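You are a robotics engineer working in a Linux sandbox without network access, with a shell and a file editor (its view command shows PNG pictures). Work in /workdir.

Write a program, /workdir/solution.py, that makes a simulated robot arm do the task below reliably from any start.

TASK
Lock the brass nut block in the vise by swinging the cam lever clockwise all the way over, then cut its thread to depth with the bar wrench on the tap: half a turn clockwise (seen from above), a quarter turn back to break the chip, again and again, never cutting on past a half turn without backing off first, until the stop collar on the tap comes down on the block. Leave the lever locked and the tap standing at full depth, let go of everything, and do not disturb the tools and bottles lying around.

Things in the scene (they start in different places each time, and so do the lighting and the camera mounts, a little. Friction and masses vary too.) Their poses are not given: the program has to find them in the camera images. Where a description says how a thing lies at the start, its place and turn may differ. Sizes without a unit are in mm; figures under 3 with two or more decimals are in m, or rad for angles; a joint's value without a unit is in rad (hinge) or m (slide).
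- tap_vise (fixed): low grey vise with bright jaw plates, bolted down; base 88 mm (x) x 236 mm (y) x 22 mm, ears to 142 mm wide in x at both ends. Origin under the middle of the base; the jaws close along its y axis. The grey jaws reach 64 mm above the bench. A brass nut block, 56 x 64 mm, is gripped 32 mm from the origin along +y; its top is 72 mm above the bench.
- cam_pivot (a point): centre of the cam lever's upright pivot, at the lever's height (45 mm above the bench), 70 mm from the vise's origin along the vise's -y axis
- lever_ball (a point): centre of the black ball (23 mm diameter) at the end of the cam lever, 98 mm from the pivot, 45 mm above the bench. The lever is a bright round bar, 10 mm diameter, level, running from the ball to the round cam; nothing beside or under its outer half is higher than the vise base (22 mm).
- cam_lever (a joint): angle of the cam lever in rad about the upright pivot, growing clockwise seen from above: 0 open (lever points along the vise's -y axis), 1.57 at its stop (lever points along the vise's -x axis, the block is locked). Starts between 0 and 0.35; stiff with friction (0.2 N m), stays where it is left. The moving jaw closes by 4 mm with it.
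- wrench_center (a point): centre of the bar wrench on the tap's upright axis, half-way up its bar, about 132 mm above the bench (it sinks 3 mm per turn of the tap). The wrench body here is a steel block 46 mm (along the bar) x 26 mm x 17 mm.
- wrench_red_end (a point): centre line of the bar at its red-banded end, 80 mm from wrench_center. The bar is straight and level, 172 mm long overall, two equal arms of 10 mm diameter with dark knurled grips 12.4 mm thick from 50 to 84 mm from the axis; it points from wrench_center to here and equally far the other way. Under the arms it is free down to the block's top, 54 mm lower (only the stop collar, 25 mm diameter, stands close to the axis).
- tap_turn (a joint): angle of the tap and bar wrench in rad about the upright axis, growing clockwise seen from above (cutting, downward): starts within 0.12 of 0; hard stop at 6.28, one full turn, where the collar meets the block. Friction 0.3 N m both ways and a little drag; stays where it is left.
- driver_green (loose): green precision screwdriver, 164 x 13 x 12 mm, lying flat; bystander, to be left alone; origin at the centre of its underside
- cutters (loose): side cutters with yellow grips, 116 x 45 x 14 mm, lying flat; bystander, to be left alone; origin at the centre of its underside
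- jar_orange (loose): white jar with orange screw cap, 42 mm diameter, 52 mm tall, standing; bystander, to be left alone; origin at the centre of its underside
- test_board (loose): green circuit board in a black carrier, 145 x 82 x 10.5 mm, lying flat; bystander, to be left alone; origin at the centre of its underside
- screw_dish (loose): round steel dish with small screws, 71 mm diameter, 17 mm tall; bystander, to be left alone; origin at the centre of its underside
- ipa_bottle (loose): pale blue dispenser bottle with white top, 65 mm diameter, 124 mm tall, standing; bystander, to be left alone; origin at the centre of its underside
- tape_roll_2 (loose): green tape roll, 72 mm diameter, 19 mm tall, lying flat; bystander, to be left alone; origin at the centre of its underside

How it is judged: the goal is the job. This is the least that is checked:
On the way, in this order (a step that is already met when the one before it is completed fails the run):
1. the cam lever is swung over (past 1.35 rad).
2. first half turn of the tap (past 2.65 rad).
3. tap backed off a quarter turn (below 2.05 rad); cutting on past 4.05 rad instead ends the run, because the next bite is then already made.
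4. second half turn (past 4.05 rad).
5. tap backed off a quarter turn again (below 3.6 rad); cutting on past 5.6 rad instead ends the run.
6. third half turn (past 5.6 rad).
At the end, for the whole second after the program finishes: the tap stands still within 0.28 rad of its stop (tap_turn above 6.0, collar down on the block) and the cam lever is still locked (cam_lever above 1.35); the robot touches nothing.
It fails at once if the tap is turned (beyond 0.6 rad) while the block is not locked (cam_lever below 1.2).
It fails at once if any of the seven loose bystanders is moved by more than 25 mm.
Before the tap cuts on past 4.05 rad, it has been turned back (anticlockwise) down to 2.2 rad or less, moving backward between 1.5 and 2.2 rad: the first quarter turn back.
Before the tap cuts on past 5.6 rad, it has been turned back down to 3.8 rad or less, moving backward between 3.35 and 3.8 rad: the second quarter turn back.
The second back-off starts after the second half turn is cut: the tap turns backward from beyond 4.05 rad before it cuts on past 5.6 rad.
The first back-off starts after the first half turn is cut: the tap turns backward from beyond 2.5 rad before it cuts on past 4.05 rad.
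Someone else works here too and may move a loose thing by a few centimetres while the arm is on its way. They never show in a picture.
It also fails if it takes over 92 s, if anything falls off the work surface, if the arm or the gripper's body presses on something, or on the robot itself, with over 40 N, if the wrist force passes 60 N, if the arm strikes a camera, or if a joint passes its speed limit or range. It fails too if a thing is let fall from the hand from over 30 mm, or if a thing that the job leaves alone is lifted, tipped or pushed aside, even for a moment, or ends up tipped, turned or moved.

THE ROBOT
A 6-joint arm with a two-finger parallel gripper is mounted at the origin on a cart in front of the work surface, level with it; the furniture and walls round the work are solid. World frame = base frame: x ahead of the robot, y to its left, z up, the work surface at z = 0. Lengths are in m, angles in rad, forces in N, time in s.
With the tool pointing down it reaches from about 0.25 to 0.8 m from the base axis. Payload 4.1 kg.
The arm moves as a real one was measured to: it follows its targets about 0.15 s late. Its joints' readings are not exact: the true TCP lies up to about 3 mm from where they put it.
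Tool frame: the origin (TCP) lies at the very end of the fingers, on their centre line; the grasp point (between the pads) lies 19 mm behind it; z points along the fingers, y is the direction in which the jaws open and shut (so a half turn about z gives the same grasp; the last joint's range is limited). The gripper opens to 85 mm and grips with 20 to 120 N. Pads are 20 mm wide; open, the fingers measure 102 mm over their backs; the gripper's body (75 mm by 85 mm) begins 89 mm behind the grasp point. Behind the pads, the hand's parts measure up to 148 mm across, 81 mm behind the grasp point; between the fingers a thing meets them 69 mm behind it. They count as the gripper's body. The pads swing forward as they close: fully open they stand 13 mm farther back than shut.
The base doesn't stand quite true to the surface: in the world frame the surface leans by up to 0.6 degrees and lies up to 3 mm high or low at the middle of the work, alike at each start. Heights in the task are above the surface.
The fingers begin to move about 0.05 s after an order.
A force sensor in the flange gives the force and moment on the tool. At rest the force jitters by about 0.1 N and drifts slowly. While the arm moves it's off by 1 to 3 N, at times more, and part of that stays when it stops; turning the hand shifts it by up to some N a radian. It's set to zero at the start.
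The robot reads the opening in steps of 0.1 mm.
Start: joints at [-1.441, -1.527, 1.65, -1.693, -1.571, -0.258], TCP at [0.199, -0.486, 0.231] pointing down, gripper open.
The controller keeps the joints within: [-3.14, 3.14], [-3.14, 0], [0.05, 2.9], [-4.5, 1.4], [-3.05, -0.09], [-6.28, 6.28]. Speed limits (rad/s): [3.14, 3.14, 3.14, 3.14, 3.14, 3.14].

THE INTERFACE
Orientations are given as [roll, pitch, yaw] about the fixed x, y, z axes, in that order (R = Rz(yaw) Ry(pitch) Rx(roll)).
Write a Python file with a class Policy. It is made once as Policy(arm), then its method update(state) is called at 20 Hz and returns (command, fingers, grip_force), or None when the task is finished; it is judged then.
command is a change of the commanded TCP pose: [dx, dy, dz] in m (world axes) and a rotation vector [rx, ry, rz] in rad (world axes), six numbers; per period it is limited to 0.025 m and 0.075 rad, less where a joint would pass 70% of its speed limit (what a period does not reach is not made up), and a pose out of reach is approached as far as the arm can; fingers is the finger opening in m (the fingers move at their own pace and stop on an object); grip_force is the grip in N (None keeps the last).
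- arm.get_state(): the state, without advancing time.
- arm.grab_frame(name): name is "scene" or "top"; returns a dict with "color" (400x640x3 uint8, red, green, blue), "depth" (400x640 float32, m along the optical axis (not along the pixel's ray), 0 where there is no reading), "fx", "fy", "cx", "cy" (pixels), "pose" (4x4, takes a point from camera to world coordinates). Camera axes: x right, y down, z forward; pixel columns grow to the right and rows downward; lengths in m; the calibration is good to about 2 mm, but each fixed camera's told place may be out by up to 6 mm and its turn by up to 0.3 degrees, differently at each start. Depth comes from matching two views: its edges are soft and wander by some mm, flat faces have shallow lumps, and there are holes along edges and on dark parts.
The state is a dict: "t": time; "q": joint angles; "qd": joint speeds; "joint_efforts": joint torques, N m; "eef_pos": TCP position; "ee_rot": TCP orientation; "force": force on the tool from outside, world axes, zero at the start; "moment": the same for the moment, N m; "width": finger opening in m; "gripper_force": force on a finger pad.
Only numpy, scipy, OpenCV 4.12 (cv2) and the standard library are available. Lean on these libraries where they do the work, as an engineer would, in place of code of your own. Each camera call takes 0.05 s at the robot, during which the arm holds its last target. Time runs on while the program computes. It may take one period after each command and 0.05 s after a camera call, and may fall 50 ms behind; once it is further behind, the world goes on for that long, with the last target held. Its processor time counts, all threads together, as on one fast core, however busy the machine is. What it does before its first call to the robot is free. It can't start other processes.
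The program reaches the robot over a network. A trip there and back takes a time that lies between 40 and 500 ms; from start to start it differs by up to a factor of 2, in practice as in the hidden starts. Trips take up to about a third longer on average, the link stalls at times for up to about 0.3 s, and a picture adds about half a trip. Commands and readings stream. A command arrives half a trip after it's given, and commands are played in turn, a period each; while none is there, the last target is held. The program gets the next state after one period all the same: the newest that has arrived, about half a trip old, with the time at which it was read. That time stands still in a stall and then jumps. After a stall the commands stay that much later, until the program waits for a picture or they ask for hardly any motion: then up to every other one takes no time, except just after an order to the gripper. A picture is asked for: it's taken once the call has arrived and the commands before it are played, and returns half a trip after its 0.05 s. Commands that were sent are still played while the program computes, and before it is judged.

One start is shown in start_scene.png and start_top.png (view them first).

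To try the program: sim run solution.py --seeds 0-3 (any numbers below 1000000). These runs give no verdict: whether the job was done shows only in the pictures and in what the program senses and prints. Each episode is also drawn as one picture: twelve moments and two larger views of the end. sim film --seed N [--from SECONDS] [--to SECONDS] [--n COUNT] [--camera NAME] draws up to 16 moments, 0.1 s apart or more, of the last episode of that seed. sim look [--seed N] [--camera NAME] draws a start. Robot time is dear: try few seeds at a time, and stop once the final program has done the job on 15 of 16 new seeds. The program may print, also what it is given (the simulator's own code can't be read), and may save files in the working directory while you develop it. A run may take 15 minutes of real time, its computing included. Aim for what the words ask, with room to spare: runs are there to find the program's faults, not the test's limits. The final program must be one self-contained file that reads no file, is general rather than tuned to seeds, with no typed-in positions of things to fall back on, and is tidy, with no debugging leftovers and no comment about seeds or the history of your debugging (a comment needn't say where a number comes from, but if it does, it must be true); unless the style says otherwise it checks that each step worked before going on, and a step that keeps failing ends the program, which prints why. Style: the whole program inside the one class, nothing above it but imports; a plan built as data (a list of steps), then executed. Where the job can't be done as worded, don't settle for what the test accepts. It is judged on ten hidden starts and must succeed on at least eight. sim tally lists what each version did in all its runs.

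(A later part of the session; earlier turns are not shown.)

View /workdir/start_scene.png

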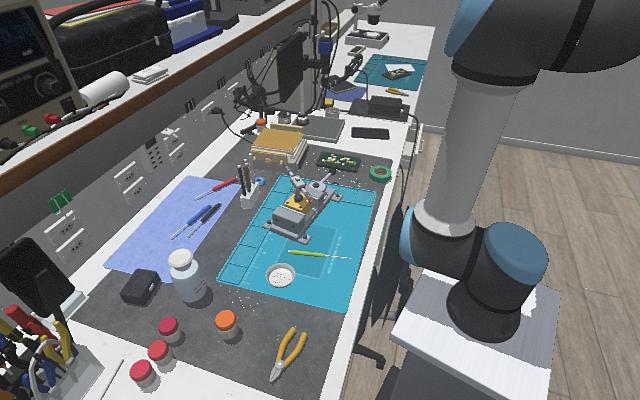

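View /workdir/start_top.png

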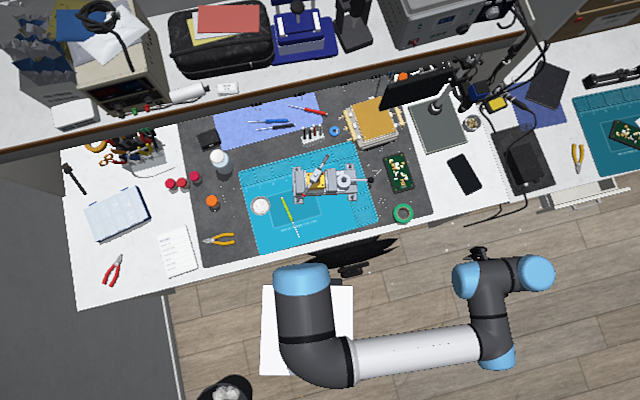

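```bash
cd /workdir; cat > exp.txt <<'E'
    def __init__(s, arm):
        s.arm=arm; s.state=arm.get_state(); s.pos=s.state['eef_pos'].copy(); s.yaw=s.state['ee_rot'][2]
        s.opening=.085; s.grip=20; s.log=[]; s.tag=''; s.run=s.script()
    def update(s,state):
        s.state=state
        p,y=s.pos.copy(),s.yaw
        try: next(s.run)
        except StopIteration: return None
        s.log.append(dict(state,tag=s.tag,cp=s.pos.copy(),cy=s.yaw,op=s.opening))
        if len(s.log)%20==0:
            import pickle; pickle.dump(s.log,open('data/exp.pkl','wb'))
        return [*(s.pos-p),0,0,s.yaw-y],s.opening,s.grip
    def go(s,p,y,T):
        p0,y0=s.pos.copy(),s.yaw; n=int(T*20)
        for i in range(1,n+1):
            k=(1-np.cos(np.pi*i/n))/2; s.pos=p0+k*(np.array(p)-p0); s.yaw=y0+k*(y-y0); yield
    def wait(s,T):
        for i in range(int(T*20)): yield
    def script(s):
        T=s.view('top');S=s.view('scene');a=s.find_wrench(T);b=s.find_wrench(S);h,l=s.find_lever(T,a[0],a[2])
        ax=(a[0]+b[0])/2; bar=(a[1]+b[1])/2; pv=ax+.102*s.unit(h); print(a,b,h,l)
        r=.068; s.opening=.056
        s.tag='travel'; yield from s.go([*(pv+r*s.unit(h-l)),.2],h-l+np.pi,3.5)
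        s.tag='down'; yield from s.go([*s.pos[:2],.03],s.yaw,1.5); yield from s.wait(.7)
        s.tag='sweep'; e=np.pi/2+.01/r
        for i in range(1,61):
            t=l+(e-l)*(1-np.cos(np.pi*i/60))/2; s.pos=np.r_[pv+r*s.unit(h-t),.03]; s.yaw=h-min(t,np.pi/2)+np.pi; yield
        yield from s.wait(.8)
        s.tag='press'
        while s.opening>0: s.opening=max(0,s.opening-.002); yield
        yield from s.wait(1)
        s.tag='rel'; s.opening=.056; yield from s.wait(1)
        yield from s.go([*s.pos[:2],.18],s.yaw,1.2)
        yield from s.go([*ax,.18],bar,3)
        yield from s.go([*ax,.113],bar,1); yield from s.wait(.8)
        s.tag='grip'
        while s.opening>0: s.opening=max(0,s.opening-.002); yield
        yield from s.wait(1)
        n=np.r_[s.unit(bar+np.pi/2),0]; u=np.r_[s.unit(bar),0]
        s.tag='centre'
        for i in range(60):
            s.pos=s.pos+n*np.clip(s.state['force']@n*.00001,-.0002,.0002); yield
        p=s.pos.copy()
        for g in (20,60):
            s.grip=g; s.tag='g%d'%g; yield from s.wait(1)
            for nm,d in (('n',n),('u',u),('z',np.array([0,0,1]))):
                s.tag='%s%d'%(nm,g)
                yield from s.go(p+.0012*d,bar,.6); yield from s.wait(.7)
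                yield from s.go(p,bar,.6); yield from s.wait(.7)
        s.grip=30
        s.tag='turn'; yield from s.go(p,bar-.4,2); yield from s.wait(1)
        s.tag='back'; yield from s.go(p,bar,2); yield from s.wait(1)
        s.tag='open'; s.opening=.056; yield from s.wait(1.5)
        s.tag='spin'; yield from s.go([*ax,.18],bar,1); yield from s.go([*ax,.18],bar-6.28,8); yield from s.wait(1.5)
E
cat head.txt vision.txt exp.txt > exp.py; sim run exp.py --seeds 0
cat > pl.py <<'E'
import pickle,sys,numpy as np
L=pickle.load(open(sys.argv[1],'rb')); k=int(sys.argv[2]); skip=sys.argv[3].split(',') if len(sys.argv)>3 else []
np.set_printoptions(suppress=True,linewidth=200,formatter={'float':lambda x:'%6.1f'%x})
for i,s in enumerate(L):
    if i%k or s['tag'] in skip: continue
    y=s['ee_rot'][2]; R=np.array([[np.cos(y),np.sin(y),0],[-np.sin(y),np.cos(y),0],[0,0,1]])
    print('%5.2f %-6s'%(s['t'],s['tag'][:6]),'p',s['eef_pos']*1e3,'e',R@(s['eef_pos']-s['cp'])*1e3,'y %.2f %.3f'%(s['cy'],(y-s['cy']+np.pi)%(2*np.pi)-np.pi),'F',R@s['force'],'Mz %.2f w %.1f/%.0f g %.0f'%(s['moment'][2],s['width']*1e3,s['op']*1e3,s['gripper_force']),s.get('x',''))
E
python3 pl.py data/exp.pkl 5 travel
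```

```text
seed 0: ran (62.92 s, 0.05 s of it while the program computed)
  peaks (forces smoothed over 0.04 s; joint_speed as a share of its limit): {'wrist_N': 41.76, 'joint_speed': 0.39}
  printed:
    (array([ 0.54250506, -0.02617994]), np.float64(2.9524983666540487), np.float64(0.007685255808374425)) (array([ 0.53374818, -0.02263394]), np.float64(2.959068634443047), np.float64(0.004309481080214672)) -1.1823228213807098 0.18017614601914766
seed 0 drawn, picture: /workdir/pics/film_7_0.png
1 run
 4.98 down   p [ 577.6 -195.5  201.1] e [  -8.7   14.2    1.5] y 1.78 -0.100 F [ -12.4    5.2    0.2] Mz 0.14 w 55.9/56 g 0 
 5.23 down   p [ 588.4 -187.2  200.2] e [  -1.4    2.7   16.4] y 1.78 -0.018 F [ -12.4    6.2   -0.0] Mz 0.13 w 55.9/56 g 0 
 5.47 down   p [ 590.8 -185.5  197.8] e [  -0.1    0.1   48.3] y 1.78 -0.001 F [ -11.8    6.7    0.5] Mz 0.13 w 55.9/56 g 0 
 5.72 down   p [ 591.0 -185.4  178.5] e [  -0.1   -0.1   72.4] y 1.78 -0.000 F [ -12.5    5.8    1.4] Mz 0.14 w 55.9/56 g 0 
 5.97 down   p [ 591.1 -185.5  142.5] e [  -0.2   -0.2   77.5] y 1.78 -0.000 F [ -12.2    6.1    1.1] Mz 0.13 w 55.9/56 g 0 
 6.22 down   p [ 591.0 -185.5  100.7] e [  -0.2   -0.2   63.4] y 1.78 -0.000 F [ -13.1    6.8    0.6] Mz 0.13 w 55.9/56 g 0 
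 6.48 down   p [ 590.9 -185.4   59.2] e [  -0.1   -0.1   29.2] y 1.78 -0.000 F [ -12.0    7.0    0.0] Mz 0.13 w 55.9/56 g 0 
 6.72 down   p [ 590.8 -185.3   36.4] e [   0.1    0.1    6.4] y 1.78 0.000 F [ -12.1    6.3    0.1] Mz 0.12 w 55.9/56 g 0 
 6.97 down   p [ 590.8 -185.3   30.2] e [   0.0    0.0    0.2] y 1.78 -0.000 F [ -11.6    6.4    0.4] Mz 0.13 w 55.9/56 g 0 
 7.22 sweep  p [ 590.8 -185.3   30.0] e [  -0.0   -0.3    0.0] y 1.77 0.004 F [ -11.6    6.5    0.4] Mz 0.13 w 55.9/56 g 0 
 7.48 sweep  p [ 590.8 -185.3   30.0] e [  -0.1   -3.5    0.0] y 1.73 0.051 F [ -11.5    6.3    0.2] Mz 0.13 w 55.9/56 g 0 
 7.73 sweep  p [ 589.9 -185.5   30.0] e [  -0.6   -9.0   -0.0] y 1.63 0.132 F [ -11.3    5.9    0.2] Mz 0.14 w 55.9/56 g 0 
 7.92 sweep  p [ 587.2 -186.0   30.0] e [  -1.8  -15.6   -0.0] y 1.49 0.231 F [ -11.5    5.6    0.3] Mz 0.13 w 55.9/56 g 0 
 8.22 sweep  p [ 579.5 -186.7   30.0] e [  -2.7  -19.3   -0.0] y 1.32 0.288 F [ -11.9    5.3    0.2] Mz 0.13 w 55.9/56 g 0 
 8.48 sweep  p [ 569.2 -186.2   30.1] e [  -3.4  -22.0    0.1] y 1.13 0.326 F [ -11.5    1.5   -0.3] Mz 0.17 w 56.1/56 g 1 
 8.73 sweep  p [ 557.6 -183.6   30.1] e [  -3.7  -23.5    0.1] y 0.93 0.350 F [  -9.7   -0.1   -0.2] Mz 0.20 w 56.1/56 g 1 
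 8.95 sweep  p [ 547.0 -179.4   30.1] e [  -4.3  -25.2    0.1] y 0.73 0.378 F [ -10.6    0.7   -0.8] Mz 0.21 w 56.1/56 g 1 
 9.22 sweep  p [ 534.5 -171.5   30.1] e [  -3.3  -22.5    0.1] y 0.56 0.334 F [  -9.4   -1.3   -1.0] Mz 0.20 w 56.1/56 g 1 
 9.45 sweep  p [ 526.1 -163.4   30.2] e [  -2.7  -20.7    0.2] y 0.41 0.307 F [  -8.1   -2.5    0.2] Mz 0.19 w 56.1/56 g 1 
 9.70 sweep  p [ 519.1 -154.0   30.2] e [  -1.5  -16.2    0.2] y 0.39 0.158 F [  -7.2   -3.3   -0.4] Mz 0.17 w 56.1/56 g 1 
 9.97 sweep  p [ 514.4 -145.1   30.2] e [  -0.5  -10.0    0.2] y 0.39 0.020 F [  -8.8   -3.9   -0.6] Mz 0.15 w 56.1/56 g 1 
10.22 sweep  p [ 511.8 -139.1   30.1] e [  -0.6   -4.1    0.1] y 0.39 0.000 F [ -11.4   -5.0    0.1] Mz 0.07 w 56.1/56 g 1 
10.48 sweep  p [ 510.8 -136.0   30.1] e [  -0.2   -0.9    0.1] y 0.39 -0.000 F [ -10.9   -5.2   -0.0] Mz 0.05 w 56.1/56 g 1 
10.70 sweep  p [ 510.7 -135.5   30.1] e [  -0.2   -0.4    0.1] y 0.39 -0.000 F [ -11.0   -5.2   -0.0] Mz 0.06 w 56.1/56 g 1 
10.98 press  p [ 510.7 -135.5   30.1] e [  -0.2   -0.4    0.1] y 0.39 -0.000 F [ -11.1   -5.2    0.1] Mz 0.06 w 56.1/54 g 1 
11.23 press  p [ 510.7 -135.5   30.1] e [  -0.2   -0.4    0.1] y 0.39 -0.000 F [ -11.1   -5.0    0.0] Mz 0.06 w 56.1/44 g 1 
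11.48 press  p [ 510.9 -135.5   30.3] e [  -0.0   -0.5    0.3] y 0.39 -0.000 F [ -10.4   -4.8    1.5] Mz 0.08 w 48.1/34 g 1 
11.68 press  p [ 510.9 -135.5   30.3] e [   0.0   -0.5    0.3] y 0.39 -0.000 F [ -10.1   -4.7    2.0] Mz 0.09 w 40.1/24 g 1 
11.97 press  p [ 510.9 -135.6   30.3] e [  -0.0   -0.6    0.3] y 0.39 -0.000 F [ -10.5   -8.1    2.4] Mz 0.09 w 28.3/14 g 3 
12.23 press  p [ 512.0 -138.3   31.2] e [  -0.0   -3.5    1.2] y 0.39 -0.002 F [  -7.6  -33.0   -8.8] Mz 0.18 w 18.5/4 g 16 
12.46 press  p [ 512.4 -139.4   31.4] e [  -0.1   -4.7    1.4] y 0.39 -0.002 F [  -6.1  -40.9  -12.6] Mz 0.22 w 15.1/0 g 20 
12.72 press  p [ 512.4 -139.4   31.4] e [  -0.1   -4.7    1.4] y 0.39 -0.002 F [  -5.9  -40.8  -12.4] Mz 0.21 w 15.1/0 g 20 
12.98 press  p [ 512.4 -139.4   31.4] e [  -0.1   -4.7    1.4] y 0.39 -0.002 F [  -6.0  -40.9  -12.3] Mz 0.20 w 14.9/0 g 20 
13.20 press  p [ 512.4 -139.4   31.4] e [  -0.1   -4.7    1.4] y 0.39 -0.002 F [  -5.8  -41.0  -12.3] Mz 0.21 w 14.9/0 g 20 
13.48 rel    p [ 512.4 -139.4   31.4] e [  -0.1   -4.7    1.4] y 0.39 -0.002 F [  -5.9  -40.9  -12.5] Mz 0.21 w 14.9/56 g 20 
13.72 rel    p [ 511.7 -137.6   30.8] e [  -0.1   -2.7    0.8] y 0.39 -0.002 F [  -8.7  -10.3   -1.7] Mz 0.14 w 23.4/56 g 5 
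13.97 rel    p [ 510.7 -135.1   30.0] e [   0.0   -0.0    0.0] y 0.39 -0.000 F [  -9.7   -1.9    0.4] Mz 0.08 w 55.9/56 g 0 
14.23 rel    p [ 510.7 -135.1   30.0] e [   0.0   -0.0   -0.0] y 0.39 -0.000 F [  -9.5   -2.1    0.4] Mz 0.08 w 55.9/56 g 0 
14.44 rel    p [ 510.7 -135.1   30.0] e [   0.0   -0.0   -5.7] y 0.39 0.000 F [  -9.4   -1.9    0.2] Mz 0.08 w 55.9/56 g 0 
14.72 rel    p [ 510.7 -135.0   30.2] e [  -0.0    0.1  -37.3] y 0.39 -0.000 F [  -9.7   -2.0   -0.1] Mz 0.08 w 55.9/56 g 0 
14.98 rel    p [ 510.6 -135.0   43.8] e [  -0.1    0.1  -71.0] y 0.39 -0.000 F [  -9.9   -1.4   -1.4] Mz 0.09 w 55.9/56 g 0 
15.22 rel    p [ 510.9 -135.1   79.5] e [   0.1   -0.1  -78.5] y 0.39 -0.000 F [  -9.1   -1.5   -0.7] Mz 0.08 w 55.9/56 g 0 
15.47 rel    p [ 511.1 -135.3  124.7] e [   0.2   -0.3  -54.7] y 0.39 -0.000 F [  -9.5   -1.8   -0.6] Mz 0.09 w 55.9/56 g 0 
15.72 rel    p [ 511.0 -135.2  163.9] e [  -0.5   -1.3  -16.1] y 0.42 -0.028 F [  -8.8   -2.2    0.2] Mz 0.08 w 55.9/56 g 0 
15.97 rel    p [ 510.9 -135.1  178.9] e [  -3.6   -5.1   -1.1] y 0.53 -0.139 F [  -9.3   -1.3   -0.4] Mz 0.09 w 55.9/56 g 0 
16.20 rel    p [ 511.1 -133.5  180.0] e [  -8.1  -10.2   -0.0] y 0.72 -0.292 F [  -9.9   -2.3   -0.7] Mz 0.09 w 55.9/56 g 0 
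16.40 rel    p [ 512.1 -129.8  180.0] e [ -14.0  -14.9    0.0] y 0.97 -0.461 F [ -11.3   -1.8   -0.1] Mz 0.09 w 55.9/56 g 0 
16.73 rel    p [ 514.7 -119.1  180.0] e [ -19.3  -12.4    0.0] y 1.28 -0.517 F [ -10.9    0.1   -0.4] Mz 0.11 w 55.9/56 g 0 
16.98 rel    p [ 517.6 -107.4  180.0] e [ -24.4   -7.5   -0.0] y 1.60 -0.575 F [ -12.0    0.9    0.4] Mz 0.11 w 55.9/56 g 0 
17.23 rel    p [ 520.9  -94.1  180.0] e [ -26.7    0.2    0.0] y 1.94 -0.601 F [ -13.4    3.0   -0.0] Mz 0.13 w 55.9/56 g 0 
17.44 rel    p [ 523.8  -82.3  180.0] e [ -27.4    8.0    0.0] y 2.25 -0.642 F [ -13.2    5.7   -1.2] Mz 0.13 w 55.9/56 g 0 
17.72 rel    p [ 527.7  -66.6  180.0] e [ -19.6   14.8   -0.0] y 2.53 -0.553 F [ -10.2    8.6   -0.2] Mz 0.12 w 55.9/56 g 0 
17.97 rel    p [ 531.0  -53.2  180.0] e [ -11.7   16.7    0.0] y 2.75 -0.460 F [  -9.3    8.8    0.6] Mz 0.12 w 55.9/56 g 0 
18.22 rel    p [ 533.9  -41.6  180.0] e [  -5.0   14.0    0.0] y 2.89 -0.335 F [  -8.4   11.4   -0.2] Mz 0.11 w 55.9/56 g 0 
18.48 rel    p [ 536.2  -32.1  180.0] e [  -0.9    7.8   -0.0] y 2.95 -0.177 F [  -6.9   11.0   -0.6] Mz 0.10 w 55.9/56 g 0 
18.68 rel    p [ 537.3  -27.8  180.0] e [  -0.1    3.5    6.4] y 2.96 -0.080 F [  -6.3   10.5   -0.1] Mz 0.08 w 55.9/56 g 0 
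18.98 rel    p [ 538.1  -24.7  180.0] e [   0.0    0.3   28.2] y 2.96 -0.008 F [  -5.5   11.1   -0.2] Mz 0.08 w 55.9/56 g 0 
19.18 rel    p [ 538.2  -24.4  175.9] e [  -0.1    0.0   49.1] y 2.96 -0.001 F [  -5.1   10.0    0.7] Mz 0.08 w 55.9/56 g 0 
19.46 rel    p [ 538.2  -24.4  154.2] e [  -0.1    0.0   40.8] y 2.96 -0.000 F [  -5.2   10.1    0.6] Mz 0.09 w 55.9/56 g 0 
19.72 rel    p [ 538.2  -24.4  128.9] e [  -0.0    0.0   15.9] y 2.96 -0.000 F [  -5.1   10.5    0.3] Mz 0.08 w 55.9/56 g 0 
19.98 rel    p [ 538.1  -24.4  114.4] e [   0.1   -0.0    1.4] y 2.96 -0.000 F [  -5.5   10.6    0.2] Mz 0.08 w 55.9/56 g 0 
20.21 rel    p [ 538.1  -24.4  113.1] e [   0.0    0.0    0.1] y 2.96 -0.000 F [  -5.5    9.9    0.3] Mz 0.08 w 55.9/56 g 0 
20.48 grip   p [ 538.1  -24.4  113.0] e [   0.0   -0.0   -0.0] y 2.96 -0.000 F [  -5.6   10.1    0.3] Mz 0.08 w 55.9/50 g 0 
20.72 grip   p [ 538.1  -24.4  113.0] e [   0.0   -0.0   -0.0] y 2.96 0.000 F [  -5.6   10.1    0.5] Mz 0.08 w 53.4/40 g 0 
20.95 grip   p [ 538.1  -24.4  113.0] e [   0.0    0.0   -0.0] y 2.96 -0.000 F [  -5.7    9.9    0.5] Mz 0.08 w 44.1/30 g 0 
21.22 grip   p [ 538.1  -24.4  113.0] e [  -0.0    0.0    0.0] y 2.96 -0.000 F [  -5.9   10.2    0.5] Mz 0.07 w 33.5/20 g 0 
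21.48 grip   p [ 538.3  -24.0  113.2] e [  -0.1   -0.4    0.2] y 2.96 0.000 F [  -4.6    6.3    3.8] Mz 0.25 w 25.2/10 g 21 
21.72 grip   p [ 538.3  -24.0  113.2] e [  -0.1   -0.4    0.2] y 2.96 0.001 F [  -5.2    6.4    3.6] Mz 0.24 w 25.2/0 g 21 
21.98 grip   p [ 538.3  -24.0  113.2] e [  -0.1   -0.4    0.2] y 2.96 0.000 F [  -4.8    6.4    3.7] Mz 0.25 w 25.2/0 g 21 
22.15 grip   p [ 538.3  -24.0  113.2] e [  -0.1   -0.4    0.2] y 2.96 0.000 F [  -4.6    6.4    3.5] Mz 0.25 w 25.2/0 g 21 
22.48 grip   p [ 538.3  -24.0  113.2] e [  -0.1   -0.4    0.2] y 2.96 0.000 F [  -5.3    6.4    3.6] Mz 0.24 w 25.2/0 g 21 
22.73 grip   p [ 538.3  -24.0  113.2] e [  -0.1   -0.4    0.2] y 2.96 0.000 F [  -4.8    6.6    3.4] Mz 0.25 w 25.2/0 g 21 
22.95 centre p [ 538.3  -24.0  113.2] e [  -0.1   -0.7    0.2] y 2.96 0.000 F [  -4.9    6.4    3.6] Mz 0.25 w 25.2/0 g 21 
23.23 centre p [ 538.3  -24.1  113.2] e [  -0.1   -1.0    0.2] y 2.96 0.000 F [  -4.9    6.2    3.8] Mz 0.24 w 25.2/0 g 21 
23.48 centre p [ 538.3  -24.2  113.3] e [  -0.1   -1.1    0.3] y 2.96 0.001 F [  -5.3    4.7    3.5] Mz 0.24 w 25.2/0 g 21 
23.73 centre p [ 538.3  -24.3  113.2] e [  -0.1   -1.2    0.2] y 2.96 0.001 F [  -5.2    3.7    3.5] Mz 0.23 w 25.2/0 g 21 
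23.98 centre p [ 538.3  -24.4  113.3] e [  -0.1   -1.2    0.3] y 2.96 0.001 F [  -5.3    2.6    3.5] Mz 0.23 w 25.2/0 g 21 
24.06 centre p [ 538.3  -24.5  113.2] e [  -0.1   -1.3    0.2] y 2.96 0.001 F [  -5.5    2.3    3.2] Mz 0.24 w 25.2/0 g 21 
24.48 centre p [ 538.2  -24.5  113.2] e [  -0.1   -1.3    0.2] y 2.96 0.001 F [  -5.8    1.3    2.9] Mz 0.23 w 25.2/0 g 21 
24.73 centre p [ 538.2  -24.6  113.2] e [  -0.1   -1.3    0.2] y 2.96 0.001 F [  -5.5    0.8    3.5] Mz 0.23 w 25.2/0 g 21 
24.97 centre p [ 538.2  -24.7  113.2] e [  -0.2   -1.3    0.2] y 2.96 0.001 F [  -5.6    0.2    3.6] Mz 0.23 w 25.2/0 g 21 
25.23 centre p [ 538.2  -24.7  113.2] e [  -0.2   -1.3    0.2] y 2.96 0.001 F [  -5.8    0.1    3.3] Mz 0.24 w 25.2/0 g 21 
25.48 centre p [ 538.2  -24.7  113.3] e [  -0.2   -1.3    0.3] y 2.96 0.001 F [  -5.8   -0.2    3.2] Mz 0.23 w 25.2/0 g 21 
25.73 centre p [ 538.2  -24.7  113.2] e [  -0.1   -1.3    0.2] y 2.96 0.001 F [  -5.8    0.2    3.7] Mz 0.23 w 25.2/0 g 21 
25.98 g20    p [ 538.2  -24.7  113.3] e [  -0.2   -1.3    0.3] y 2.96 0.001 F [  -5.4    0.1    3.5] Mz 0.23 w 25.2/0 g 21 
26.21 g20    p [ 538.2  -24.7  113.2] e [  -0.2   -1.3    0.2] y 2.96 0.001 F [  -5.8    0.1    3.4] Mz 0.23 w 25.2/0 g 21 
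26.47 g20    p [ 538.2  -24.7  113.2] e [  -0.1   -1.3    0.2] y 2.96 0.001 F [  -5.9    0.0    3.5] Mz 0.22 w 25.2/0 g 21 
26.69 g20    p [ 538.2  -24.7  113.3] e [  -0.2   -1.3    0.3] y 2.96 0.001 F [  -5.8   -0.1    3.4] Mz 0.23 w 25.2/0 g 21 
26.92 n20    p [ 538.2  -24.7  113.2] e [  -0.2   -1.7    0.2] y 2.96 0.001 F [  -5.8    0.1    3.3] Mz 0.24 w 25.2/0 g 21 
27.22 n20    p [ 538.2  -24.7  113.2] e [  -0.1   -2.4    0.2] y 2.96 0.001 F [  -5.7    0.1    3.3] Mz 0.23 w 25.2/0 g 21 
27.46 n20    p [ 538.2  -24.9  113.3] e [  -0.2   -2.3    0.3] y 2.96 0.001 F [  -5.9   -2.2    3.3] Mz 0.23 w 25.2/0 g 21 
27.73 n20    p [ 538.2  -25.2  113.3] e [  -0.2   -2.0    0.3] y 2.96 0.001 F [  -6.1   -5.0    3.6] Mz 0.22 w 25.2/0 g 21 
27.93 n20    p [ 538.1  -25.2  113.3] e [  -0.2   -1.9    0.3] y 2.96 0.001 F [  -6.0   -4.9    3.7] Mz 0.22 w 25.2/0 g 21 
28.22 n20    p [ 538.2  -25.2  113.3] e [  -0.2   -1.6    0.3] y 2.96 0.001 F [  -6.0   -5.2    3.6] Mz 0.22 w 25.2/0 g 21 
28.42 n20    p [ 538.1  -25.2  113.3] e [  -0.2   -0.9    0.3] y 2.96 0.001 F [  -5.8   -5.2    3.9] Mz 0.22 w 25.2/0 g 21 
28.72 n20    p [ 538.2  -25.0  113.2] e [  -0.2   -1.0    0.2] y 2.96 0.001 F [  -6.1   -3.7    3.7] Mz 0.23 w 25.2/0 g 21 
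28.97 n20    p [ 538.2  -24.8  113.3] e [  -0.2   -1.2    0.3] y 2.96 0.001 F [  -6.1   -1.6    3.7] Mz 0.24 w 25.2/0 g 21 
29.20 n20    p [ 538.2  -24.7  113.3] e [  -0.1   -1.3    0.3] y 2.96 0.001 F [  -5.8    0.1    3.8] Mz 0.23 w 25.2/0 g 21 
29.48 u20    p [ 538.2  -24.7  113.3] e [  -0.3   -1.3    0.3] y 2.96 0.001 F [  -5.8   -0.0    3.6] Mz 0.24 w 25.2/0 g 21 
29.69 u20    p [ 538.2  -24.7  113.2] e [  -1.0   -1.3    0.2] y 2.96 0.001 F [  -5.8    0.1    3.6] Mz 0.23 w 25.2/0 g 21 
29.95 u20    p [ 538.0  -24.6  113.3] e [  -1.1   -1.3    0.3] y 2.96 0.001 F [  -7.1   -0.1    2.5] Mz 0.23 w 25.2/0 g 21 
30.15 u20    p [ 537.7  -24.6  113.3] e [  -0.8   -1.3    0.3] y 2.96 0.001 F [  -9.9    0.1    1.1] Mz 0.22 w 25.2/0 g 21 
30.48 u20    p [ 537.5  -24.5  113.3] e [  -0.6   -1.3    0.3] y 2.96 0.001 F [ -11.7   -0.3   -0.2] Mz 0.21 w 25.2/0 g 21 
30.73 u20    p [ 537.5  -24.5  113.3] e [  -0.5   -1.3    0.3] y 2.96 0.001 F [ -11.9   -0.2    0.0] Mz 0.21 w 25.2/0 g 21 
30.98 u20    p [ 537.5  -24.5  113.3] e [   0.2   -1.3    0.3] y 2.96 0.001 F [ -11.6   -0.0    0.1] Mz 0.21 w 25.2/0 g 21 
31.23 u20    p [ 537.7  -24.6  113.3] e [   0.4   -1.3    0.3] y 2.96 0.001 F [ -10.4   -0.3    1.2] Mz 0.23 w 25.2/0 g 21 
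31.45 u20    p [ 538.1  -24.6  113.3] e [   0.0   -1.3    0.3] y 2.96 0.001 F [  -7.4   -0.1    3.0] Mz 0.24 w 25.2/0 g 21 
31.73 u20    p [ 538.2  -24.7  113.3] e [  -0.1   -1.3    0.3] y 2.96 0.001 F [  -5.9    0.1    3.5] Mz 0.26 w 25.2/0 g 21 
31.82 z20    p [ 538.2  -24.6  113.3] e [  -0.1   -1.3    0.2] y 2.96 0.001 F [  -6.0   -0.1    3.8] Mz 0.24 w 25.2/0 g 21 
32.23 z20    p [ 538.2  -24.7  113.2] e [  -0.1   -1.3   -0.4] y 2.96 0.001 F [  -5.9   -0.2    3.6] Mz 0.24 w 25.2/0 g 21 
32.48 z20    p [ 538.2  -24.6  113.3] e [  -0.1   -1.3   -0.9] y 2.96 0.001 F [  -6.3   -0.0    1.8] Mz 0.23 w 25.2/0 g 21 
32.72 z20    p [ 538.0  -24.6  113.5] e [   0.1   -1.3   -0.7] y 2.96 0.001 F [  -8.2    0.1   -5.1] Mz 0.21 w 25.2/0 g 20 
32.98 z20    p [ 537.9  -24.6  113.6] e [   0.2   -1.3   -0.6] y 2.96 0.001 F [  -9.0    0.0   -8.0] Mz 0.21 w 25.2/0 g 20 
33.22 z20    p [ 537.9  -24.5  113.6] e [   0.2   -1.4   -0.6] y 2.96 0.001 F [  -9.2   -0.0   -7.9] Mz 0.21 w 25.2/0 g 20 
33.45 z20    p [ 537.9  -24.5  113.6] e [   0.2   -1.4   -0.1] y 2.96 0.001 F [  -9.0   -0.1   -8.1] Mz 0.21 w 25.2/0 g 20 
33.73 z20    p [ 537.9  -24.5  113.6] e [   0.2   -1.4    0.5] y 2.96 0.001 F [  -8.8   -0.0   -6.9] Mz 0.20 w 25.2/0 g 20 
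33.98 z20    p [ 538.1  -24.6  113.4] e [   0.0   -1.3    0.4] y 2.96 0.001 F [  -7.2    0.1   -0.6] Mz 0.22 w 25.2/0 g 21 
34.23 z20    p [ 538.2  -24.7  113.3] e [  -0.1   -1.3    0.3] y 2.96 0.001 F [  -5.9    0.3    3.6] Mz 0.25 w 25.2/0 g 21 
34.39 z20    p [ 538.2  -24.6  113.2] e [  -0.1   -1.3    0.2] y 2.96 0.001 F [  -5.5    0.2    4.0] Mz 0.24 w 25.2/0 g 21 
34.69 g60    p [ 538.2  -24.7  113.3] e [  -0.1   -1.3    0.3] y 2.96 0.001 F [  -5.6    0.3    3.8] Mz 0.23 w 25.2/0 g 21 
34.97 g60    p [ 538.3  -24.6  113.5] e [  -0.2   -1.3    0.5] y 2.96 0.001 F [  -4.1   -0.2    7.6] Mz 0.29 w 22.9/0 g 67 
35.23 g60    p [ 538.3  -24.6  113.5] e [  -0.2   -1.4    0.5] y 2.96 0.001 F [  -4.1   -0.4    7.8] Mz 0.30 w 22.9/0 g 67 
35.47 g60    p [ 538.3  -24.6  113.5] e [  -0.2   -1.3    0.5] y 2.96 0.001 F [  -3.9    0.2    7.7] Mz 0.30 w 22.9/0 g 67 
35.67 n60    p [ 538.3  -24.6  113.5] e [  -0.2   -1.6    0.5] y 2.96 0.001 F [  -4.1    0.1    7.6] Mz 0.30 w 22.9/0 g 67 
35.98 n60    p [ 538.3  -24.7  113.5] e [  -0.2   -2.3    0.5] y 2.96 0.001 F [  -4.1   -0.0    7.6] Mz 0.30 w 22.9/0 g 67 
36.22 n60    p [ 538.2  -24.9  113.5] e [  -0.2   -2.3    0.5] y 2.96 0.001 F [  -4.2   -2.3    7.9] Mz 0.29 w 22.9/0 g 67 
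36.46 n60    p [ 538.2  -25.1  113.5] e [  -0.2   -2.1    0.5] y 2.96 0.002 F [  -4.5   -4.9    7.9] Mz 0.29 w 22.9/0 g 67 
36.73 n60    p [ 538.2  -25.1  113.5] e [  -0.2   -2.1    0.5] y 2.96 0.002 F [  -4.4   -5.5    7.6] Mz 0.28 w 22.9/0 g 67 
36.98 n60    p [ 538.2  -25.1  113.5] e [  -0.2   -1.9    0.5] y 2.96 0.002 F [  -4.2   -5.7    7.9] Mz 0.27 w 22.9/0 g 67 
37.23 n60    p [ 538.2  -25.1  113.5] e [  -0.2   -1.1    0.5] y 2.96 0.002 F [  -4.2   -5.7    7.9] Mz 0.27 w 22.9/0 g 67 
37.42 n60    p [ 538.2  -25.0  113.5] e [  -0.2   -1.0    0.5] y 2.96 0.002 F [  -4.5   -4.5    7.8] Mz 0.28 w 22.9/0 g 67 
37.73 n60    p [ 538.3  -24.7  113.5] e [  -0.2   -1.3    0.5] y 2.96 0.001 F [  -3.9   -0.7    7.7] Mz 0.30 w 22.9/0 g 67 
37.98 n60    p [ 538.3  -24.6  113.5] e [  -0.2   -1.3    0.5] y 2.96 0.001 F [  -4.0    0.1    7.8] Mz 0.30 w 22.9/0 g 67 
38.23 u60    p [ 538.3  -24.6  113.5] e [  -0.3   -1.3    0.5] y 2.96 0.001 F [  -4.0    0.1    7.7] Mz 0.30 w 22.9/0 g 67 
38.48 u60    p [ 538.3  -24.6  113.5] e [  -1.0   -1.3    0.5] y 2.96 0.001 F [  -4.2    0.0    7.8] Mz 0.30 w 22.9/0 g 67 
38.73 u60    p [ 538.1  -24.6  113.5] e [  -1.3   -1.3    0.5] y 2.96 0.001 F [  -5.6   -0.2    6.8] Mz 0.30 w 22.9/0 g 67 
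38.96 u60    p [ 537.8  -24.6  113.5] e [  -0.9   -1.3    0.5] y 2.96 0.001 F [  -9.4   -0.3    4.5] Mz 0.28 w 22.9/0 g 66 
39.23 u60    p [ 537.6  -24.5  113.6] e [  -0.7   -1.3    0.6] y 2.96 0.001 F [ -10.4   -0.3    3.4] Mz 0.29 w 22.9/0 g 66 
39.48 u60    p [ 537.6  -24.5  113.6] e [  -0.7   -1.3    0.6] y 2.96 0.001 F [ -10.7   -0.5    3.5] Mz 0.28 w 22.9/0 g 66 
39.73 u60    p [ 537.6  -24.5  113.6] e [  -0.1   -1.3    0.6] y 2.96 0.001 F [ -10.7   -0.4    3.4] Mz 0.28 w 22.9/0 g 66 
39.98 u60    p [ 537.7  -24.5  113.5] e [   0.4   -1.3    0.5] y 2.96 0.001 F [  -9.9   -0.3    3.7] Mz 0.28 w 22.9/0 g 66 
40.23 u60    p [ 538.1  -24.6  113.5] e [   0.0   -1.4    0.5] y 2.96 0.001 F [  -6.3   -0.5    6.2] Mz 0.27 w 22.9/0 g 67 
40.46 u60    p [ 538.3  -24.6  113.5] e [  -0.2   -1.4    0.5] y 2.96 0.001 F [  -4.1   -0.5    7.8] Mz 0.30 w 22.9/0 g 67 
40.72 u60    p [ 538.3  -24.6  113.5] e [  -0.2   -1.4    0.5] y 2.96 0.001 F [  -3.8   -0.5    7.6] Mz 0.29 w 22.9/0 g 67 
40.94 z60    p [ 538.3  -24.6  113.5] e [  -0.2   -1.3    0.0] y 2.96 0.001 F [  -3.9   -0.5    7.6] Mz 0.29 w 22.9/0 g 67 
41.23 z60    p [ 538.3  -24.6  113.5] e [  -0.2   -1.3   -0.6] y 2.96 0.001 F [  -4.3   -0.5    6.6] Mz 0.29 w 22.9/0 g 67 
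41.42 z60    p [ 538.2  -24.6  113.7] e [  -0.1   -1.4   -0.5] y 2.96 0.001 F [  -6.2   -0.6    1.4] Mz 0.29 w 22.9/0 g 66 
41.73 z60    p [ 538.0  -24.5  113.8] e [   0.1   -1.4   -0.4] y 2.96 0.001 F [  -7.8   -0.5   -5.0] Mz 0.27 w 22.9/0 g 66 
41.97 z60    p [ 538.0  -24.6  113.9] e [   0.1   -1.4   -0.3] y 2.96 0.001 F [  -8.4   -0.3   -5.2] Mz 0.28 w 22.9/0 g 66 
42.22 z60    p [ 538.0  -24.5  113.9] e [   0.1   -1.4   -0.0] y 2.96 0.001 F [  -8.1   -0.6   -5.4] Mz 0.26 w 22.9/0 g 66 
42.48 z60    p [ 538.0  -24.6  113.8] e [   0.1   -1.4    0.7] y 2.96 0.001 F [  -8.3   -0.3   -4.9] Mz 0.27 w 22.9/0 g 66 
42.71 z60    p [ 538.1  -24.6  113.7] e [  -0.0   -1.4    0.7] y 2.96 0.001 F [  -6.6   -0.3    0.6] Mz 0.28 w 22.9/0 g 66 
42.98 z60    p [ 538.3  -24.6  113.5] e [  -0.2   -1.3    0.5] y 2.96 0.001 F [  -4.3   -0.5    7.0] Mz 0.29 w 22.9/0 g 67 
43.23 z60    p [ 538.3  -24.6  113.5] e [  -0.2   -1.4    0.5] y 2.96 0.001 F [  -4.0   -0.7    7.7] Mz 0.29 w 22.9/0 g 67 
43.48 turn   p [ 538.3  -24.6  113.5] e [  -0.2   -1.3    0.5] y 2.95 0.007 F [  -3.9   -0.6    7.7] Mz 0.29 w 22.9/0 g 67 
43.73 turn   p [ 538.3  -24.6  113.5] e [  -0.2   -1.4    0.5] y 2.92 0.039 F [  -3.9   -0.8    7.7] Mz 0.30 w 22.9/0 g 67 
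43.88 turn   p [ 538.3  -24.6  113.5] e [  -0.2   -1.4    0.5] y 2.86 0.093 F [  -4.3   -0.2    7.5] Mz 0.38 w 22.9/0 g 67 
44.19 turn   p [ 538.3  -24.6  113.5] e [  -0.2   -1.4    0.5] y 2.79 0.135 F [  -4.3   -0.4    7.1] Mz 0.39 w 22.9/0 g 67 
44.48 turn   p [ 538.3  -24.6  113.5] e [  -0.1   -1.4    0.5] y 2.71 0.158 F [  -3.6   -0.4    7.0] Mz 0.41 w 22.9/0 g 67 
44.71 turn   p [ 538.3  -24.6  113.4] e [   0.0   -1.3    0.4] y 2.64 0.163 F [  -3.7    0.4    6.5] Mz 0.41 w 22.9/0 g 67 
44.97 turn   p [ 538.2  -24.7  113.4] e [   0.1   -1.3    0.4] y 2.59 0.136 F [  -3.8    0.5    5.7] Mz 0.41 w 22.9/0 g 67 
45.23 turn   p [ 538.2  -24.7  113.4] e [   0.3   -1.3    0.4] y 2.56 0.087 F [  -3.1    1.3    6.1] Mz 0.41 w 22.9/0 g 67 
45.48 turn   p [ 538.2  -24.7  113.4] e [   0.3   -1.2    0.4] y 2.56 0.035 F [  -3.0    1.4    5.9] Mz 0.41 w 22.9/0 g 67 
45.73 turn   p [ 538.2  -24.7  113.4] e [   0.4   -1.2    0.4] y 2.56 0.007 F [  -3.2    1.1    5.8] Mz 0.40 w 22.9/0 g 67 
45.95 turn   p [ 538.2  -24.7  113.4] e [   0.4   -1.2    0.4] y 2.56 0.002 F [  -3.0    1.0    5.8] Mz 0.40 w 22.9/0 g 67 
46.21 turn   p [ 538.2  -24.7  113.4] e [   0.4   -1.2    0.4] y 2.56 0.001 F [  -3.0    0.7    5.9] Mz 0.40 w 22.9/0 g 67 
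46.46 back   p [ 538.2  -24.7  113.4] e [   0.4   -1.2    0.4] y 2.56 -0.004 F [  -3.0    0.9    5.8] Mz 0.40 w 22.9/0 g 67 
46.70 back   p [ 538.2  -24.7  113.4] e [   0.4   -1.2    0.4] y 2.59 -0.037 F [  -3.0    0.7    5.9] Mz 0.39 w 22.9/0 g 67 
46.97 back   p [ 538.2  -24.7  113.4] e [   0.4   -1.2    0.4] y 2.65 -0.082 F [  -2.9    0.5    5.5] Mz 0.02 w 22.9/0 g 66 
47.22 back   p [ 538.2  -24.7  113.4] e [   0.3   -1.3    0.4] y 2.72 -0.116 F [  -3.2   -0.1    5.4] Mz -0.22 w 22.9/0 g 66 
47.47 back   p [ 538.2  -24.7  113.4] e [   0.2   -1.3    0.4] y 2.80 -0.134 F [  -3.2    0.4    5.8] Mz -0.22 w 22.9/0 g 66 
47.73 back   p [ 538.3  -24.7  113.4] e [   0.1   -1.3    0.4] y 2.87 -0.127 F [  -3.2    0.1    6.3] Mz -0.25 w 22.9/0 g 66 
47.95 back   p [ 538.3  -24.6  113.4] e [   0.0   -1.3    0.4] y 2.93 -0.114 F [  -4.2   -0.7    6.7] Mz -0.23 w 22.9/0 g 66 
48.23 back   p [ 538.3  -24.6  113.4] e [  -0.1   -1.3    0.4] y 2.95 -0.070 F [  -3.8   -0.0    6.9] Mz -0.24 w 22.9/0 g 67 
48.46 back   p [ 538.3  -24.6  113.5] e [  -0.2   -1.3    0.5] y 2.96 -0.027 F [  -4.3   -0.3    7.1] Mz -0.23 w 22.9/0 g 67 
48.72 back   p [ 538.3  -24.6  113.5] e [  -0.2   -1.4    0.5] y 2.96 -0.002 F [  -4.1   -0.4    7.4] Mz -0.22 w 22.9/0 g 67 
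48.98 back   p [ 538.3  -24.6  113.5] e [  -0.2   -1.3    0.5] y 2.96 0.001 F [  -4.5   -0.8    7.3] Mz -0.22 w 22.9/0 g 67 
49.22 back   p [ 538.3  -24.6  113.5] e [  -0.2   -1.3    0.5] y 2.96 0.001 F [  -4.1   -0.8    7.5] Mz -0.23 w 22.9/0 g 67 
49.48 open   p [ 538.3  -24.6  113.5] e [  -0.2   -1.3    0.5] y 2.96 0.001 F [  -4.3   -0.8    7.4] Mz -0.22 w 22.9/56 g 67 
49.73 open   p [ 537.9  -25.3  113.1] e [   0.0   -0.6    0.1] y 2.96 0.001 F [  -5.4   10.5    0.6] Mz 0.08 w 31.3/56 g 0 
49.98 open   p [ 537.8  -25.9  113.0] e [  -0.0    0.0    0.0] y 2.96 0.000 F [  -5.7   10.4    0.3] Mz 0.08 w 55.9/56 g 0 
50.21 open   p [ 537.8  -25.9  113.0] e [   0.0   -0.0   -0.0] y 2.96 0.000 F [  -5.7   10.2    0.6] Mz 0.08 w 55.9/56 g 0 
50.48 open   p [ 537.8  -25.9  113.0] e [   0.0    0.0   -0.0] y 2.96 -0.000 F [  -5.6   10.3    0.1] Mz 0.09 w 55.9/56 g 0 
50.72 open   p [ 537.8  -25.9  113.0] e [  -0.0    0.0    0.0] y 2.96 0.000 F [  -5.6   10.1   -0.0] Mz 0.07 w 55.9/56 g 0 
50.96 spin   p [ 537.8  -25.9  113.0] e [   0.0    0.1   -3.7] y 2.96 -0.000 F [  -5.5   10.2    0.6] Mz 0.08 w 55.9/56 g 0 
51.23 spin   p [ 537.8  -25.9  113.0] e [   0.0    0.5  -23.1] y 2.96 -0.000 F [  -5.5   10.0    0.1] Mz 0.08 w 55.9/56 g 0 
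51.45 spin   p [ 537.8  -25.8  118.3] e [   0.1    1.0  -43.4] y 2.96 -0.000 F [  -5.7    9.8   -0.9] Mz 0.08 w 55.9/56 g 0 
51.73 spin   p [ 538.0  -25.3  141.3] e [  -0.1    0.9  -37.1] y 2.96 -0.000 F [  -5.4   10.2   -0.7] Mz 0.08 w 55.9/56 g 0 
51.98 spin   p [ 538.2  -24.8  164.8] e [  -0.1    0.4  -15.2] y 2.95 0.005 F [  -5.3   10.5   -0.3] Mz 0.08 w 55.9/56 g 0 
52.23 spin   p [ 538.2  -24.5  178.4] e [  -0.1    0.1   -1.6] y 2.92 0.039 F [  -5.6    9.7   -0.6] Mz 0.08 w 55.9/56 g 0 
52.47 spin   p [ 538.2  -24.4  179.9] e [  -0.0    0.0   -0.1] y 2.85 0.092 F [  -5.9   10.6   -0.4] Mz 0.07 w 55.9/56 g 0 
52.73 spin   p [ 538.1  -24.4  180.0] e [   0.0   -0.0   -0.0] y 2.76 0.144 F [  -6.2   10.3   -0.8] Mz 0.08 w 55.9/56 g 0 
52.98 spin   p [ 538.1  -24.4  180.0] e [  -0.0   -0.0    0.0] y 2.64 0.199 F [  -6.3   10.6   -0.1] Mz 0.09 w 55.9/56 g 0 
53.23 spin   p [ 538.1  -24.4  180.0] e [  -0.0    0.0    0.0] y 2.49 0.250 F [  -7.7   10.2   -0.3] Mz 0.09 w 55.9/56 g 0 
53.48 spin   p [ 538.1  -24.4  180.0] e [  -0.0    0.0    0.0] y 2.32 0.298 F [  -7.1   10.2    0.3] Mz 0.10 w 55.9/56 g 0 
53.70 spin   p [ 538.1  -24.4  180.0] e [   0.0    0.0   -0.0] y 2.12 0.361 F [  -8.6    9.4   -0.7] Mz 0.11 w 55.9/56 g 0 
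53.98 spin   p [ 538.1  -24.4  180.0] e [  -0.0    0.0    0.0] y 1.90 0.387 F [ -10.1    9.1   -0.9] Mz 0.11 w 55.9/56 g 0 
54.23 spin   p [ 538.1  -24.4  180.0] e [  -0.0    0.0    0.0] y 1.66 0.426 F [ -10.8    7.9   -0.4] Mz 0.12 w 55.9/56 g 0 
54.46 spin   p [ 538.1  -24.4  180.0] e [   0.0   -0.0   -0.0] y 1.40 0.476 F [ -11.0    7.2   -1.5] Mz 0.13 w 55.9/56 g 0 
54.73 spin   p [ 538.1  -24.4  180.0] e [  -0.0   -0.0    0.0] y 1.13 0.482 F [ -11.6    5.9   -0.4] Mz 0.12 w 55.9/56 g 0 
54.98 spin   p [ 538.1  -24.4  180.0] e [  -0.0    0.0   -0.0] y 0.84 0.507 F [ -12.5    3.5   -0.6] Mz 0.13 w 55.9/56 g 0 
55.22 spin   p [ 538.1  -24.4  180.0] e [   0.0   -0.0    0.0] y 0.55 0.546 F [ -11.7    1.4   -0.9] Mz 0.11 w 55.9/56 g 0 
55.48 spin   p [ 538.1  -24.4  180.0] e [   0.0    0.0   -0.0] y 0.25 0.552 F [ -11.3    0.1    0.0] Mz 0.11 w 55.9/56 g 0 
55.73 spin   p [ 538.1  -24.4  180.0] e [  -0.0   -0.0    0.0] y -0.06 0.552 F [  -9.7   -1.7   -1.2] Mz 0.10 w 55.9/56 g 0 
55.96 spin   p [ 538.1  -24.4  180.0] e [  -0.0   -0.0   -0.0] y -0.37 0.587 F [  -9.2   -2.4   -0.6] Mz 0.07 w 55.9/56 g 0 
56.20 spin   p [ 538.1  -24.4  180.0] e [  -0.0   -0.0    0.0] y -0.68 0.597 F [  -6.7   -3.2   -1.2] Mz 0.05 w 55.9/56 g 0 
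56.46 spin   p [ 538.1  -24.4  180.0] e [   0.0   -0.0    0.0] y -0.98 0.580 F [  -4.7   -3.2   -0.2] Mz 0.04 w 55.9/56 g 0 
56.71 spin   p [ 538.1  -24.4  180.0] e [  -0.0    0.0   -0.0] y -1.27 0.569 F [  -1.9   -2.2    0.6] Mz 0.02 w 55.9/56 g 0 
56.92 spin   p [ 538.1  -24.4  180.0] e [   0.0   -0.0   -0.0] y -1.55 0.591 F [  -1.1   -0.5   -0.7] Mz 0.00 w 55.9/56 g 0 
57.23 spin   p [ 538.1  -24.4  180.0] e [   0.0   -0.0    0.0] y -1.82 0.500 F [   0.0    0.6   -0.3] Mz 0.01 w 55.9/56 g 0 
57.48 spin   p [ 538.1  -24.4  180.0] e [   0.0    0.0    0.0] y -2.08 0.473 F [   0.9    3.0   -0.2] Mz 0.00 w 55.9/56 g 0 
57.68 spin   p [ 538.1  -24.4  180.0] e [   0.0    0.0    0.0] y -2.32 0.494 F [   1.2    3.6   -0.7] Mz 0.01 w 55.9/56 g 0 
57.98 spin   p [ 538.1  -24.4  180.0] e [   0.0    0.0    0.0] y -2.53 0.415 F [  -0.1    5.6   -0.8] Mz 0.01 w 55.9/56 g 0 
58.23 spin   p [ 538.1  -24.4  180.0] e [   0.0    0.0   -0.0] y -2.72 0.375 F [   0.0    7.5   -0.2] Mz 0.02 w 55.9/56 g 0 
58.48 spin   p [ 538.1  -24.4  180.0] e [   0.0    0.0   -0.0] y -2.89 0.325 F [  -1.0    8.6   -0.1] Mz 0.03 w 55.9/56 g 0 
58.72 spin   p [ 538.1  -24.4  180.0] e [  -0.0    0.0    0.0] y -3.04 0.291 F [  -1.8    8.5   -0.6] Mz 0.05 w 55.9/56 g 0 
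58.97 spin   p [ 538.1  -24.4  180.0] e [   0.0    0.0   -0.0] y -3.15 0.240 F [  -2.6    9.7   -0.3] Mz 0.05 w 55.9/56 g 0 
59.20 spin   p [ 538.1  -24.4  180.0] e [   0.0    0.0   -0.0] y -3.24 0.196 F [  -4.0    9.5   -0.3] Mz 0.07 w 55.9/56 g 0 
59.48 spin   p [ 538.1  -24.4  180.0] e [  -0.0    0.0    0.0] y -3.29 0.130 F [  -4.8   10.2   -0.4] Mz 0.07 w 55.9/56 g 0 
59.73 spin   p [ 538.1  -24.4  180.0] e [   0.0    0.0    0.0] y -3.32 0.073 F [  -5.4   10.3   -0.7] Mz 0.07 w 55.9/56 g 0 
59.94 spin   p [ 538.1  -24.4  180.0] e [  -0.0   -0.0    0.0] y -3.32 0.031 F [  -5.5   10.6   -0.5] Mz 0.09 w 55.9/56 g 0 
60.23 spin   p [ 538.1  -24.4  180.0] e [  -0.0    0.0    0.0] y -3.32 0.003 F [  -5.5    9.9   -0.4] Mz 0.08 w 55.9/56 g 0
```

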